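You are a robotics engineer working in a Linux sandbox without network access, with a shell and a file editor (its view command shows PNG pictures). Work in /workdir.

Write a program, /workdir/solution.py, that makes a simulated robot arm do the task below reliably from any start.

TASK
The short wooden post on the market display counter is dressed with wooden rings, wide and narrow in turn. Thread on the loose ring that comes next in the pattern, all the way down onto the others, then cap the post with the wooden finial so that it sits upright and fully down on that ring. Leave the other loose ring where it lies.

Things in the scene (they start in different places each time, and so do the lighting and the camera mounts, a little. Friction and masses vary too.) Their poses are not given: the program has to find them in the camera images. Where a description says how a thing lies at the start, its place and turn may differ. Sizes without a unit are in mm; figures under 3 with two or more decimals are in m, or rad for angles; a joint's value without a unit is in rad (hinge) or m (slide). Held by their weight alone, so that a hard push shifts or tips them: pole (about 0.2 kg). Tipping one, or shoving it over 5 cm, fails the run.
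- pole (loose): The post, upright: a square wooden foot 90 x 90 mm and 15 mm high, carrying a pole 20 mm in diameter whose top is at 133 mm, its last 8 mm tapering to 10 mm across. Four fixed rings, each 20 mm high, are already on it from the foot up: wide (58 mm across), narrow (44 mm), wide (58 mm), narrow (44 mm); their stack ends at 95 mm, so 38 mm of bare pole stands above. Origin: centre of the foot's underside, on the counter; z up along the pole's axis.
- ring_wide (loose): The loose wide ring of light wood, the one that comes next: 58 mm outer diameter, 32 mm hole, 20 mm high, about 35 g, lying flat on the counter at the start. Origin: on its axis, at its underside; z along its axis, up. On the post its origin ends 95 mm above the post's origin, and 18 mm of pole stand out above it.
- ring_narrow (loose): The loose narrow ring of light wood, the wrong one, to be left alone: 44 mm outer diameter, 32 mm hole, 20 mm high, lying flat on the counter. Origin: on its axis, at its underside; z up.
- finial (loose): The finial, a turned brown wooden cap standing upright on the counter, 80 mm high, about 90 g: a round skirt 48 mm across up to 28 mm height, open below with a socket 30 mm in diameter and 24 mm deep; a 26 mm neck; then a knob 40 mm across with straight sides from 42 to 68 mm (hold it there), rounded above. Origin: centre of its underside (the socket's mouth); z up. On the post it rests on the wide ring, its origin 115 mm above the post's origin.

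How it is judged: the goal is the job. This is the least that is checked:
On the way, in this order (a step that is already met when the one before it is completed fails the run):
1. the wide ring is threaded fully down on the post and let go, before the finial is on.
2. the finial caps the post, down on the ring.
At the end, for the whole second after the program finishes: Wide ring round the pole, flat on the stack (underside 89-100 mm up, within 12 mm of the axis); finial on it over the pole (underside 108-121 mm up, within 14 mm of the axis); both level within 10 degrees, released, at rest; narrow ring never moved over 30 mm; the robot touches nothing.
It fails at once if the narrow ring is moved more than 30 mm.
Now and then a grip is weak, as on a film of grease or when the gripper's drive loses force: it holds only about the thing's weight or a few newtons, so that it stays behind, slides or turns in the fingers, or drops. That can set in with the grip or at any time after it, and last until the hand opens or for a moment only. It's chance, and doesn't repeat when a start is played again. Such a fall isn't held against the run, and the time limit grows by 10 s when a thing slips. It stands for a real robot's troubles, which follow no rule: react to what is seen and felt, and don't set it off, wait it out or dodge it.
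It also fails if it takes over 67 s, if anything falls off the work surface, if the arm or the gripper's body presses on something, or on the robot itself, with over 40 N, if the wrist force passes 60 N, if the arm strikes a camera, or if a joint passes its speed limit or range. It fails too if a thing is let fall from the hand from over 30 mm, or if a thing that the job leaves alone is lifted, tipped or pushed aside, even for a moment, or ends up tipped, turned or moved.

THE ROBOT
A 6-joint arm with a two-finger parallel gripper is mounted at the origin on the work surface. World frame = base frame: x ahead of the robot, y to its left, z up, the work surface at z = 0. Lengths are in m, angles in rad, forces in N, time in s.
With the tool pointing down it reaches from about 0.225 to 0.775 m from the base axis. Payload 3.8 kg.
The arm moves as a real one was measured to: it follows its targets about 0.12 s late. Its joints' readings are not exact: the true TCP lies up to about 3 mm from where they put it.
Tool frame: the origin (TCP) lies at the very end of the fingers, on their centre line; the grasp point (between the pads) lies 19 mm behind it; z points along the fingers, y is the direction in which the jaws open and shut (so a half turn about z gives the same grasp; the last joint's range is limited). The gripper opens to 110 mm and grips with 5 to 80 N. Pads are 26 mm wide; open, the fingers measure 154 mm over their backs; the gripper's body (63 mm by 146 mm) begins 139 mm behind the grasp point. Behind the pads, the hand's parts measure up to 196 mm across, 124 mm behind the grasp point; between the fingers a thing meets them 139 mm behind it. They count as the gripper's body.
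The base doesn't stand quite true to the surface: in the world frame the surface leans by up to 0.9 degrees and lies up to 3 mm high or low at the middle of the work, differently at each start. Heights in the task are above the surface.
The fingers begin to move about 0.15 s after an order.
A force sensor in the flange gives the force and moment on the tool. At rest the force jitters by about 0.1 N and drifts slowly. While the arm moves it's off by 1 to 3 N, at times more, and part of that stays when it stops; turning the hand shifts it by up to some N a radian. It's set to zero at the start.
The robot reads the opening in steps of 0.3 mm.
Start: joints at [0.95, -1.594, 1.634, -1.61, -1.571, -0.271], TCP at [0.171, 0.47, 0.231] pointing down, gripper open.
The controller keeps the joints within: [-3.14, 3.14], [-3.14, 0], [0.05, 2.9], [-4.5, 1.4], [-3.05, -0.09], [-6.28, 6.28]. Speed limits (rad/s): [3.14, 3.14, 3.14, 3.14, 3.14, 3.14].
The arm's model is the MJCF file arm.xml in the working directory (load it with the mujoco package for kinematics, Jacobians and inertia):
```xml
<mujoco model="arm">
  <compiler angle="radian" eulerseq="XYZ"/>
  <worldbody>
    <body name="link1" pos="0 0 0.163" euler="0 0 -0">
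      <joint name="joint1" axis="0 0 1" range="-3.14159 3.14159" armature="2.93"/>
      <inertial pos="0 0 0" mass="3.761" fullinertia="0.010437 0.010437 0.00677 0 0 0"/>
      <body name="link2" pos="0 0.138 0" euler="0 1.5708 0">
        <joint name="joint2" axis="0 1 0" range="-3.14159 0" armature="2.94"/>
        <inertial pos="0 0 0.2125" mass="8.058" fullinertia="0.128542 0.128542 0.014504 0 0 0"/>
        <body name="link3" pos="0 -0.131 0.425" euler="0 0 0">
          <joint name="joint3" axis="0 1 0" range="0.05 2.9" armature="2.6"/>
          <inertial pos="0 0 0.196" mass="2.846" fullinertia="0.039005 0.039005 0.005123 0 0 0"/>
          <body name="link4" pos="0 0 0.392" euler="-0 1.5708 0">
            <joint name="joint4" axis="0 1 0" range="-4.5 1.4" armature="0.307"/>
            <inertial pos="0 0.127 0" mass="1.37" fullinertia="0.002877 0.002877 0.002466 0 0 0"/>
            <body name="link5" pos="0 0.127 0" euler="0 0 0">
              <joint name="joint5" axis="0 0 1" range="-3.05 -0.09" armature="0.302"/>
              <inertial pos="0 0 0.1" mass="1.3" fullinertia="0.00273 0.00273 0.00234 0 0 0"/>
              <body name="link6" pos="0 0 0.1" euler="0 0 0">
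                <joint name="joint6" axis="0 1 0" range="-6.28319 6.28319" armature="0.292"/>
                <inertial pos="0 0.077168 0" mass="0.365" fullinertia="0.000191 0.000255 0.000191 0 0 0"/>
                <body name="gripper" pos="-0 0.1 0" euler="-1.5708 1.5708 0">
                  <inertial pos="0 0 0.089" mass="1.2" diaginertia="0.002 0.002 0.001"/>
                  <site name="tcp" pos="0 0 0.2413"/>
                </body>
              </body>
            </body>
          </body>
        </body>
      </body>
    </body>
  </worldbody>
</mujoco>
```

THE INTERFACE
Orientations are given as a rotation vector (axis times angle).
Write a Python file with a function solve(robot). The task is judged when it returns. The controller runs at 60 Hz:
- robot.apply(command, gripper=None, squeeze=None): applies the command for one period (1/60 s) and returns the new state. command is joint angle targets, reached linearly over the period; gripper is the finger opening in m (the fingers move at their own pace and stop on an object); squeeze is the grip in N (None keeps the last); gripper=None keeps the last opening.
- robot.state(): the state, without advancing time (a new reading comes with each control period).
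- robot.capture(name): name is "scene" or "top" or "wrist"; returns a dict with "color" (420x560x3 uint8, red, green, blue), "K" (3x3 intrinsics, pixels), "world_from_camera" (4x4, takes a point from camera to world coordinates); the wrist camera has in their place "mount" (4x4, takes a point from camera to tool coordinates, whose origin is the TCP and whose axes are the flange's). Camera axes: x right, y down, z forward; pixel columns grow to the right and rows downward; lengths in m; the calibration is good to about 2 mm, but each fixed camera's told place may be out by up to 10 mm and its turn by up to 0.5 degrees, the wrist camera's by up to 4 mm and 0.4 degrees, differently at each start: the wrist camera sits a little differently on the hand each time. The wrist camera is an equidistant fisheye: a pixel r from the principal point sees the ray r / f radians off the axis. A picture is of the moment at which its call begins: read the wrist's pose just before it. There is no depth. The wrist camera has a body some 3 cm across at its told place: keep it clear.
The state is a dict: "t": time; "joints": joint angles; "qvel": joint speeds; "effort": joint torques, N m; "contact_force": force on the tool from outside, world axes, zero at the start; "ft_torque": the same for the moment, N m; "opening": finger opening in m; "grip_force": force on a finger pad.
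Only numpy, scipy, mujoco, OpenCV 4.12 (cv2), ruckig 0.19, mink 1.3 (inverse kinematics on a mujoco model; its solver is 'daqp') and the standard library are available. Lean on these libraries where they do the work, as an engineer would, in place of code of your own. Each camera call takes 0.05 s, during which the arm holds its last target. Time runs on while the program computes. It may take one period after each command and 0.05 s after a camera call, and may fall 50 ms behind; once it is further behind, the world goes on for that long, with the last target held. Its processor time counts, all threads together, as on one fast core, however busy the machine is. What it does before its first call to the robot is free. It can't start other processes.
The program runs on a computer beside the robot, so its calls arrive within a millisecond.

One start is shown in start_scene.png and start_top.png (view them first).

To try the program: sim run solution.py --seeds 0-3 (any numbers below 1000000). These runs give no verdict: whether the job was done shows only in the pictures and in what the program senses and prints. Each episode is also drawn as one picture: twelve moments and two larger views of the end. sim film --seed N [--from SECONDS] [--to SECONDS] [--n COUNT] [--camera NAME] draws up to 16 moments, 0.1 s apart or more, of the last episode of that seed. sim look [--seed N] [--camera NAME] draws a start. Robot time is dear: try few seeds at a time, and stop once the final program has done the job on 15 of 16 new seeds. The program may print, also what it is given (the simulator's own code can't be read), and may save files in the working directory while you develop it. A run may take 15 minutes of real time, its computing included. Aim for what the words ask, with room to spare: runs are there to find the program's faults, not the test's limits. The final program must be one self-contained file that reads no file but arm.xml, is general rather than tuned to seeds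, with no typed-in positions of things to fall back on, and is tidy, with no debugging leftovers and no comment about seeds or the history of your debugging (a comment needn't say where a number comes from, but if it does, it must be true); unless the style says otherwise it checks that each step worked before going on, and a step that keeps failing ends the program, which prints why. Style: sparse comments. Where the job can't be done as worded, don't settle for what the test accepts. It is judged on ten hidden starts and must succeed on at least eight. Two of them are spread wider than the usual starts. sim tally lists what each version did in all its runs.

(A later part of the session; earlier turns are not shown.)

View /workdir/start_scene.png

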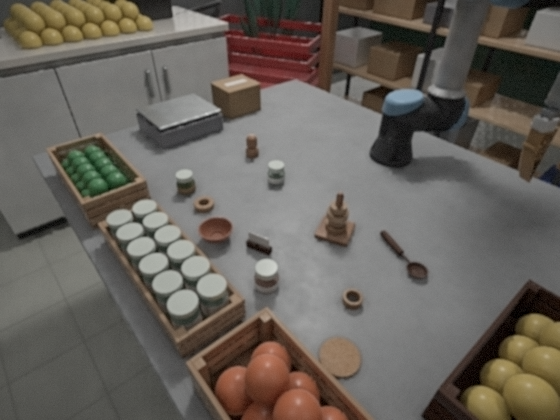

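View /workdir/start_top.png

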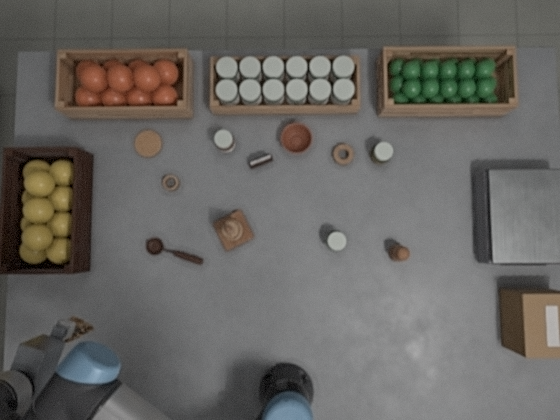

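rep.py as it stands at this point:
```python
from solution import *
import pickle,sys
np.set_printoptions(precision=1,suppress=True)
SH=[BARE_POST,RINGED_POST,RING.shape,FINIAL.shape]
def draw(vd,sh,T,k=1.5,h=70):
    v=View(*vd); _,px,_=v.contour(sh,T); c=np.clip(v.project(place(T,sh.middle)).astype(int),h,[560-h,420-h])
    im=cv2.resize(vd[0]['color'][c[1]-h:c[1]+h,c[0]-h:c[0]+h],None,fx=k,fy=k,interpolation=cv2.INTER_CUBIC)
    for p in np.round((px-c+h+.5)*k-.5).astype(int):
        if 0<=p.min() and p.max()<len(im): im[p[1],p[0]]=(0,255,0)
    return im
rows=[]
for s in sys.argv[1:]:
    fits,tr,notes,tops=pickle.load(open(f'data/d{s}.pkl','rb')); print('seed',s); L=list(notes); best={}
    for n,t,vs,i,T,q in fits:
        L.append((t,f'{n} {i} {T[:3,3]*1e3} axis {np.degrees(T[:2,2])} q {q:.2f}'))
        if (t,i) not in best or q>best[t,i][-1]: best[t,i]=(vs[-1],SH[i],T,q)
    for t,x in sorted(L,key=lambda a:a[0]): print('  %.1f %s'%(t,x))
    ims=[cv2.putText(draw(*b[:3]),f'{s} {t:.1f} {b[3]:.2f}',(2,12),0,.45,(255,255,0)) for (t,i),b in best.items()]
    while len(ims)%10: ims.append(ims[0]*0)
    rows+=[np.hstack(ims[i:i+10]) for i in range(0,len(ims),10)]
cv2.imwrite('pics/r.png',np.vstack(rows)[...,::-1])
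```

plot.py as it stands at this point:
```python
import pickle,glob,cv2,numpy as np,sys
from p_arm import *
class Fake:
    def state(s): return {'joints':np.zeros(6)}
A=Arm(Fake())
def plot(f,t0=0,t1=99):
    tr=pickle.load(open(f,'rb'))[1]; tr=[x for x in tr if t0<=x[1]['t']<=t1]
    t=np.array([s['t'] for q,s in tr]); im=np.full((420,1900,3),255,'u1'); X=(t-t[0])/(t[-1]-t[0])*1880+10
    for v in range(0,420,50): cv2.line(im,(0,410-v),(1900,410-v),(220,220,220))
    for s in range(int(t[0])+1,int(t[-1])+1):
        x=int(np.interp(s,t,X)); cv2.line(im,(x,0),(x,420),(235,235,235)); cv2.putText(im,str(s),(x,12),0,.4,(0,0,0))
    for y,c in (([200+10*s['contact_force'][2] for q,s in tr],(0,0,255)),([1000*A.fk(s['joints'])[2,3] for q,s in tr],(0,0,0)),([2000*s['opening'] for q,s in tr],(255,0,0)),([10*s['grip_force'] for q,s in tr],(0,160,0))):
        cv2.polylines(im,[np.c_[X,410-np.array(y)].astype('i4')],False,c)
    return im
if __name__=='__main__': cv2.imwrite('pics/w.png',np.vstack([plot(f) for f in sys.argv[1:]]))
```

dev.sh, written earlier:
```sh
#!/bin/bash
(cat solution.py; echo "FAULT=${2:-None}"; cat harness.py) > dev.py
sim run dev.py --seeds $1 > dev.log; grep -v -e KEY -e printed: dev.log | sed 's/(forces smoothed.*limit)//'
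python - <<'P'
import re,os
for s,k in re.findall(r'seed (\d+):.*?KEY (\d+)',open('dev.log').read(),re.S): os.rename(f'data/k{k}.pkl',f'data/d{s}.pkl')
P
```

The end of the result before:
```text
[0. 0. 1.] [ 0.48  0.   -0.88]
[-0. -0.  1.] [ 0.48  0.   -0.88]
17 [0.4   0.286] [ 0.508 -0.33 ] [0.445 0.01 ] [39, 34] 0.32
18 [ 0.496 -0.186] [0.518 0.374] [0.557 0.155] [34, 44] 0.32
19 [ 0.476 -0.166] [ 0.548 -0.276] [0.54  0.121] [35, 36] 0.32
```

```bash
cd /workdir; ./dev.sh 20,21 "(2,1.5,0.3)"; ./dev.sh 22,23 "(1,1.5,0.3)"; python rep.py 20 21 22 23 | grep -v best_fit
```

```text
seed 20: ran (36.65 s, 0.6 s of it while the program computed)
  peaks : {'wrist_N': 8.21, 'joint_speed': 0.54}
    18.3 s, wide ring: on the post
    inject 24.7833
    25.4 s, finial: it slipped from the fingers
    Stopped: the finial lies too close to other things to be grasped
seed 21: ran (64.84 s, 0.74 s of it while the program computed)
  peaks : {'wrist_N': 11.59, 'joint_speed': 0.68}
    19.8 s, wide ring: on the post
    inject 25.8
    26.5 s, finial: it slipped from the fingers
    63.4 s, finial: on the post
seed 20 drawn, picture: /workdir/pics/film_34_20.png
seed 21 drawn, picture: /workdir/pics/film_34_21.png
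2 run
seed 22: ran (46.8 s, 0.62 s of it while the program computed)
  peaks : {'wrist_N': 9.08, 'joint_speed': 0.47}
    inject 11.475
    12.2 s, wide ring: it slipped from the fingers
    32.8 s, wide ring: on the post
    45.4 s, finial: on the post
seed 23: ran (57.84 s, 0.78 s of it while the program computed)
  peaks : {'wrist_N': 9.73, 'joint_speed': 0.32}
    inject 13.075
    13.8 s, wide ring: it slipped from the fingers
    33.4 s, wide ring: on the post
    39.5 s, finial: it slipped from the fingers
    56.5 s, finial: on the post
seed 22 drawn, picture: /workdir/pics/film_36_22.png
seed 23 drawn, picture: /workdir/pics/film_36_23.png
2 run
seed 20
  3.3 measure_post 0 [588.9 162.4  -2. ] axis [0.  0.1] q 0.72
  5.9 measure_part 2 [470.    2.1   2.1] axis [0. 0.] q 0.96
  8.1 press False z-goal 0.2
  9.5 press True z-goal 6.7
  10.1 grasp 2 [-1.1 -1.3 -1.3] axis [-0. -0.] q 0.94
  14.3 press False z-goal 0.1
  15.2 press True z-goal 17.5
  18.3 is_seated 2 [586.2 161.8  96.3] axis [7.3 1.2] q 0.79
  18.3 measure_post 1 [588.9 162.4  -0.7] axis [-0.   0.3] q 0.80
  21.1 measure_part 3 [ 455.9 -120.4   -4.2] axis [0. 0.] q 0.59
  21.1 measure_part 3 [ 455.9 -120.4   -2.4] axis [0. 0.] q 0.63
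  23.0 press False z-goal 0.2
  23.4 grasp 3 [-0.3 -1.6 39. ] axis [-0.  0.] q 0.65
  28.3 is_seated 3 [596.8 157.3 109.3] axis [0.6 0.9] q 0.39
  28.3 measure_post 1 [588.6 162.5  -0.5] axis [-0.1  0.3] q 0.77
  33.1 measure_part 3 [498.5 103.8  -4.4] axis [0. 0.] q 0.46
  33.1 measure_part 3 [467.1 150.5  22.3] axis [ 32.  -47.3] q 0.73
  33.1 measure_part 3 [535.1 134.5  22.4] axis [-56.7  -0.5] q 0.32
  33.1 measure_part 3 [467.  150.4  22. ] axis [ 32.1 -47.2] q 0.72
  33.1 measure_part 3 [482.8 158.9  21.7] axis [ 17.2 -54.5] q 0.45
  35.3 stand_up 3 [467.4 151.4  23. ] axis [ 31.8 -47.3] q 0.69
seed 21
  3.9 measure_post 0 [ 431.8 -187.7    1.5] axis [1.  0.6] q 0.68
  6.9 measure_part 2 [633.1 213.9  -1.4] axis [0. 0.] q 0.94
  9.0 press False z-goal 0.2
  10.3 press True z-goal 8.5
  10.9 grasp 2 [ 0.1 -1.7  0.5] axis [-0.  0.] q 0.78
  15.7 press False z-goal 0.1
  16.7 press True z-goal 16.5
  19.8 is_seated 2 [ 433.4 -187.3   99. ] axis [1.6 1.2] q 0.81
  19.8 measure_post 1 [ 431.9 -187.6    2. ] axis [1.1 0.3] q 0.80
  22.1 measure_part 3 [ 612.9 -116.8   -6.6] axis [0. 0.] q 0.70
  22.1 measure_part 3 [ 613.3 -116.6   -2.3] axis [0. 0.] q 0.68
  24.0 press False z-goal 0.2
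  24.4 grasp 3 [-0.1 -2.  39. ] axis [0. 0.] q 0.66
  26.4 in_hand 3 [-0.1 -2.  30.3] axis [0. 0.] q 0.33
  29.4 is_seated 3 [ 424.  -192.7   99.7] axis [ 1.7 -0.9] q 0.38
  29.4 measure_post 1 [ 426.3 -187.8    1.2] axis [1.3 0.4] q 0.82
  35.4 measure_part 3 [ 530.7 -192.6   -5.2] axis [0. 0.] q 0.43
  35.4 measure_part 3 [ 516.7 -187.    23.3] axis [ 53.4 -20.7] q 0.75
  35.4 measure_part 3 [ 516.8 -187.    23.4] axis [ 53.4 -20.8] q 0.74
  35.4 measure_part 3 [ 510.9 -205.6   29.2] axis [57.2 -3.3] q 0.41
  35.4 measure_part 3 [ 582.9 -205.4   25.6] axis [-55.7  13.4] q 0.32
  37.6 stand_up 3 [ 516.7 -186.9   23.4] axis [ 53.5 -20.6] q 0.70
  39.7 press False z-goal 0.2
  41.1 press True z-goal 8.4
  41.6 grasp 3 [50.4 -1.3 10.5] axis [-50.  -0.] q 0.52
  47.3 press False z-goal 0.3
  48.2 press True z-goal 27.0
  52.9 measure_part 3 [ 294.5 -380.4   -0.9] axis [0. 0.] q 0.62
  52.9 measure_part 3 [ 294.8 -380.4    0.1] axis [0. 0.] q 0.61
  54.8 press False z-goal 0.2
  55.1 grasp 3 [ 0.8 -2.7 39. ] axis [0. 0.] q 0.62
  58.9 press False z-goal 0.1
  60.3 press True z-goal 9.7
  63.4 is_seated 3 [ 434.4 -187.4  120.9] axis [ 0.1 -0.6] q 0.61
seed 22
  3.1 measure_post 0 [516.6 185.7  -6.6] axis [0.3 0.1] q 0.75
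  6.1 measure_part 2 [ 597.1 -235.8   -2.9] axis [0. 0.] q 0.94
  8.3 press False z-goal 0.2
  9.5 press True z-goal 10.4
  10.1 grasp 2 [ 0.8 -1.9  2.3] axis [-0. -0.] q 0.86
  14.7 is_seated 2 [513.8 193.8  87.6] axis [1.1 1.5] q 0.38
  14.7 measure_post 0 [516.4 185.6  -8.3] axis [0.5 0.2] q 0.79
  20.5 measure_part 2 [604.9  -1.3  -4.2] axis [0.6 0.1] q 0.93
  20.5 measure_part 2 [616.2  -3.9  13.2] axis [-55.6  13.9] q 0.45
  20.5 measure_part 2 [596.8   1.   12.6] axis [ 55.6 -13.9] q 0.45
  20.5 measure_part 2 [610.7 -10.8   8.3] axis [-28.4  49.6] q 0.46
  20.5 measure_part 2 [600.8   6.5   9.7] axis [ 28.4 -49.6] q 0.46
  22.8 press False z-goal 0.2
  24.0 press True z-goal 10.6
  24.6 grasp 2 [ 0.6 -2.   2.6] axis [-0.6 -0.4] q 0.89
  28.8 press False z-goal 0.1
  29.7 press True z-goal 17.8
  32.8 is_seated 2 [517.3 185.6  90.3] axis [1.  0.7] q 0.80
  32.8 measure_post 1 [516.5 185.6  -4.6] axis [0.5 0.2] q 0.79
  35.0 measure_part 3 [601.1 323.3 -12.2] axis [0. 0.] q 0.68
  35.0 measure_part 3 [601.7 323.5  -8.4] axis [0. 0.] q 0.63
  36.9 press False z-goal 0.1
  37.2 grasp 3 [ 0. -2. 39.] axis [-0. -0.] q 0.62
  40.9 press False z-goal 0.1
  42.3 press True z-goal 11.2
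  45.4 is_seated 3 [516.3 185.  111.6] axis [3.4 1.8] q 0.77
seed 23
  4.3 measure_post 0 [ 550.8 -329.3    5.2] axis [-0. -0.] q 0.68
  7.6 measure_part 2 [563.6 196.5   2.4] axis [0. 0.] q 0.88
  9.7 press False z-goal 0.2
  11.1 press True z-goal 7.4
  11.7 grasp 2 [-0.  -2.  -0.6] axis [-0.  0.] q 0.83
  20.8 measure_part 2 [546.1 -46.4   4. ] axis [ 0.2 -1.6] q 0.90
  20.8 measure_part 2 [541.4 -66.   18.1] axis [49.9 27.9] q 0.47
  20.8 measure_part 2 [558.8 -56.2  17. ] axis [-49.9 -27.9] q 0.47
  20.8 measure_part 2 [573.5 -63.1  15.2] axis [-57.2   2. ] q 0.51
  20.8 measure_part 2 [553.5 -62.4  14.5] axis [57.2 -2. ] q 0.51
  23.0 press False z-goal 0.2
  24.4 press True z-goal 7.7
  24.9 grasp 2 [ 0.1 -1.7 -0.3] axis [-1.3 -1. ] q 0.83
  29.3 press False z-goal 0.1
  30.4 press True z-goal 14.9
  33.4 is_seated 2 [ 550.7 -329.1  103.5] axis [ 0.4 -3.1] q 0.78
  33.4 measure_post 1 [ 550.8 -329.4    7.6] axis [0.1 0.2] q 0.72
  36.8 measure_part 3 [471.  202.5  -1.6] axis [0. 0.] q 0.56
  36.8 measure_part 3 [471.9 202.4   3. ] axis [0. 0.] q 0.56
  38.6 press False z-goal 0.2
  39.0 grasp 3 [-1. -2. 39.] axis [-0.  0.] q 0.69
  45.0 measure_part 3 [470.3 199.3  -1.2] axis [0. 0.] q 0.60
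  45.0 measure_part 3 [512.7 242.6  25.8] axis [-39.6 -41.4] q 0.21
  45.0 measure_part 3 [428.3 240.8  14. ] axis [ 40.1 -40.6] q 0.27
  45.0 measure_part 3 [527.9 213.6  13.5] axis [-55.1 -14.6] q 0.21
  45.0 measure_part 3 [466.  257.3  11.4] axis [  3.9 -56.4] q 0.24
  45.0 measure_part 3 [471.2 199.5   3.2] axis [0. 0.] q 0.59
  47.0 press False z-goal 0.2
  47.4 grasp 3 [-1.1 -2.1 39. ] axis [-0.  0.] q 0.75
  51.8 press False z-goal -0.0
  53.4 press True z-goal 7.9
  56.5 is_seated 3 [ 552.6 -330.1  124.5] axis [-1.   0.8] q 0.66
```

View /workdir/pics/r.png

View /workdir/pics/film_34_20.png

```bash
cd /workdir; sim film --seed 21 --from 38 --to 53 --n 16; python plot.py data/d21.pkl data/d23.pkl
```

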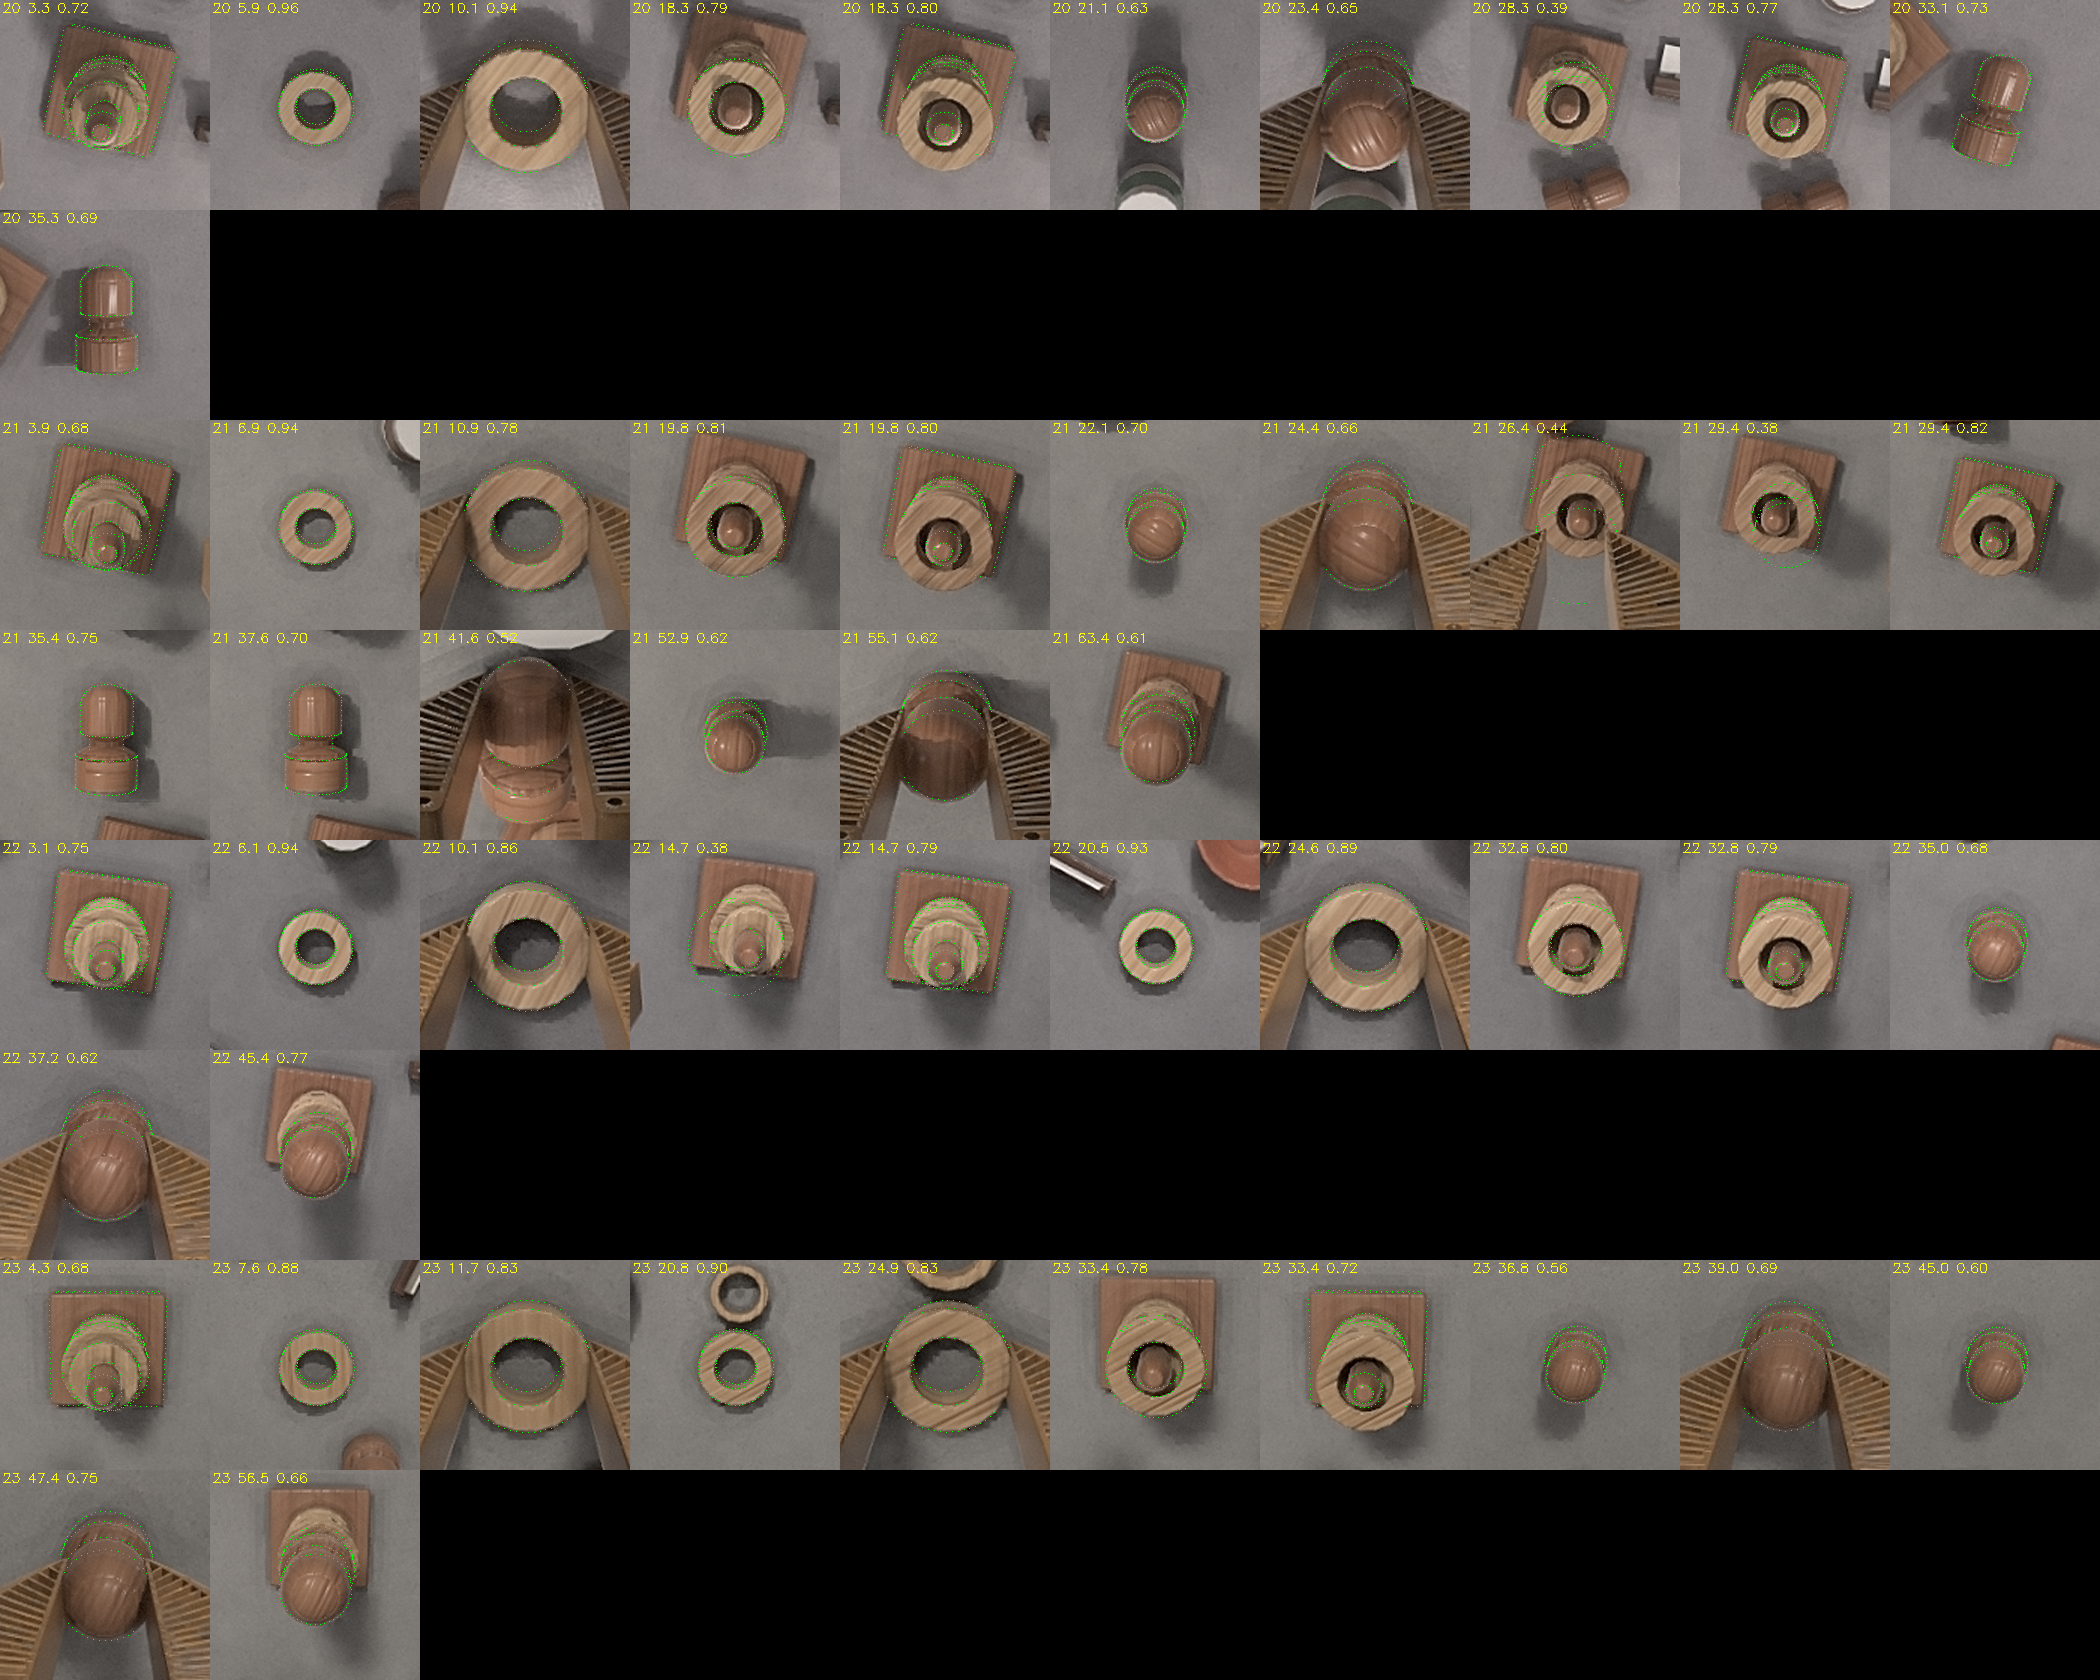

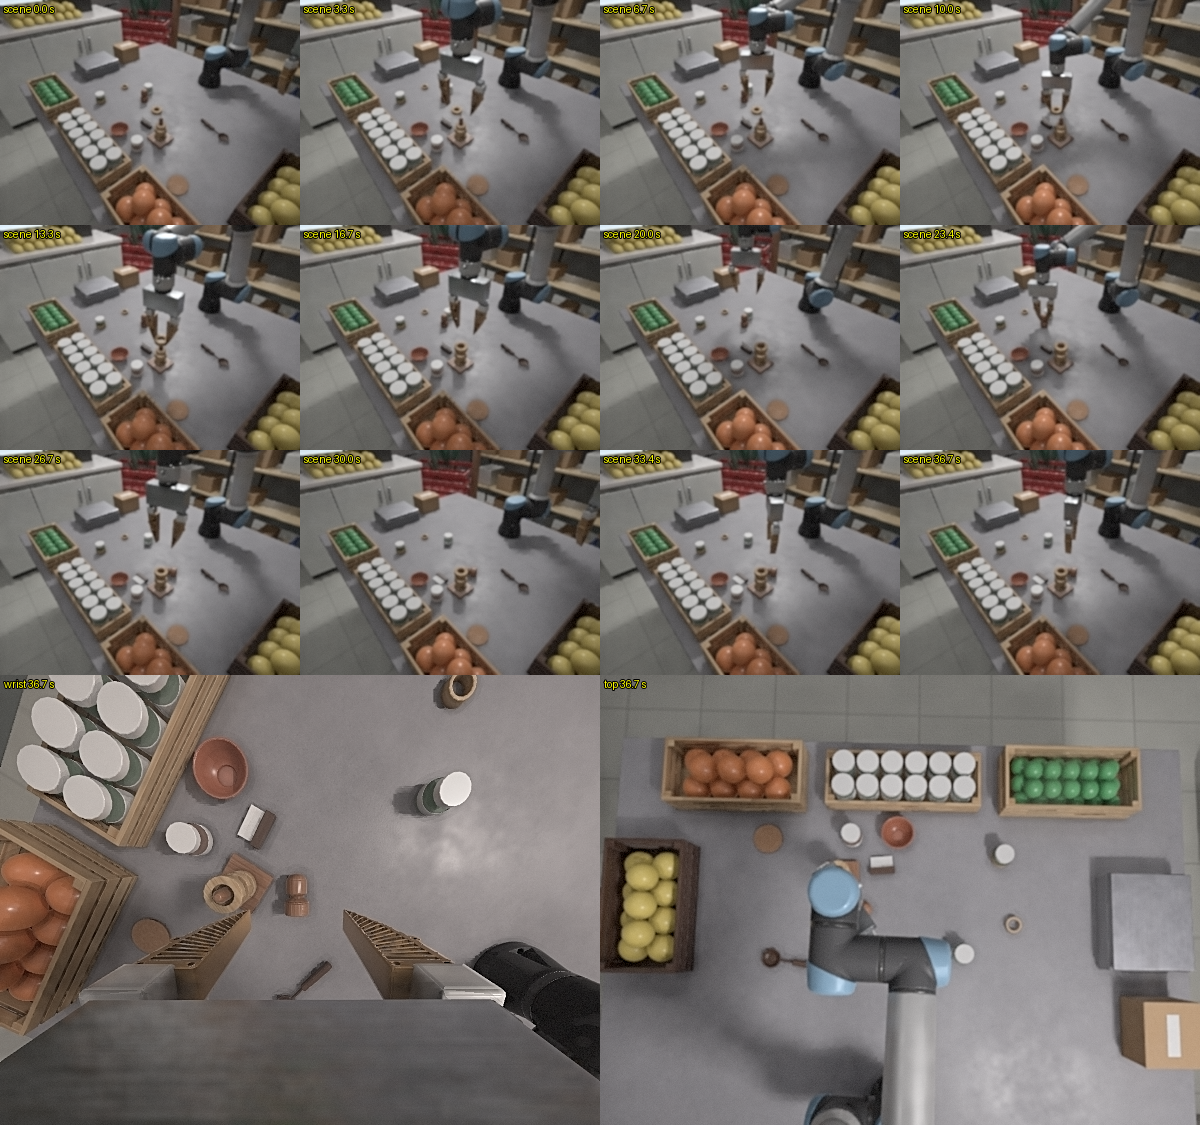

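```text
picture: /workdir/pics/part_0_21.png
```

View /workdir/pics/part_0_21.png

View /workdir/pics/w.png

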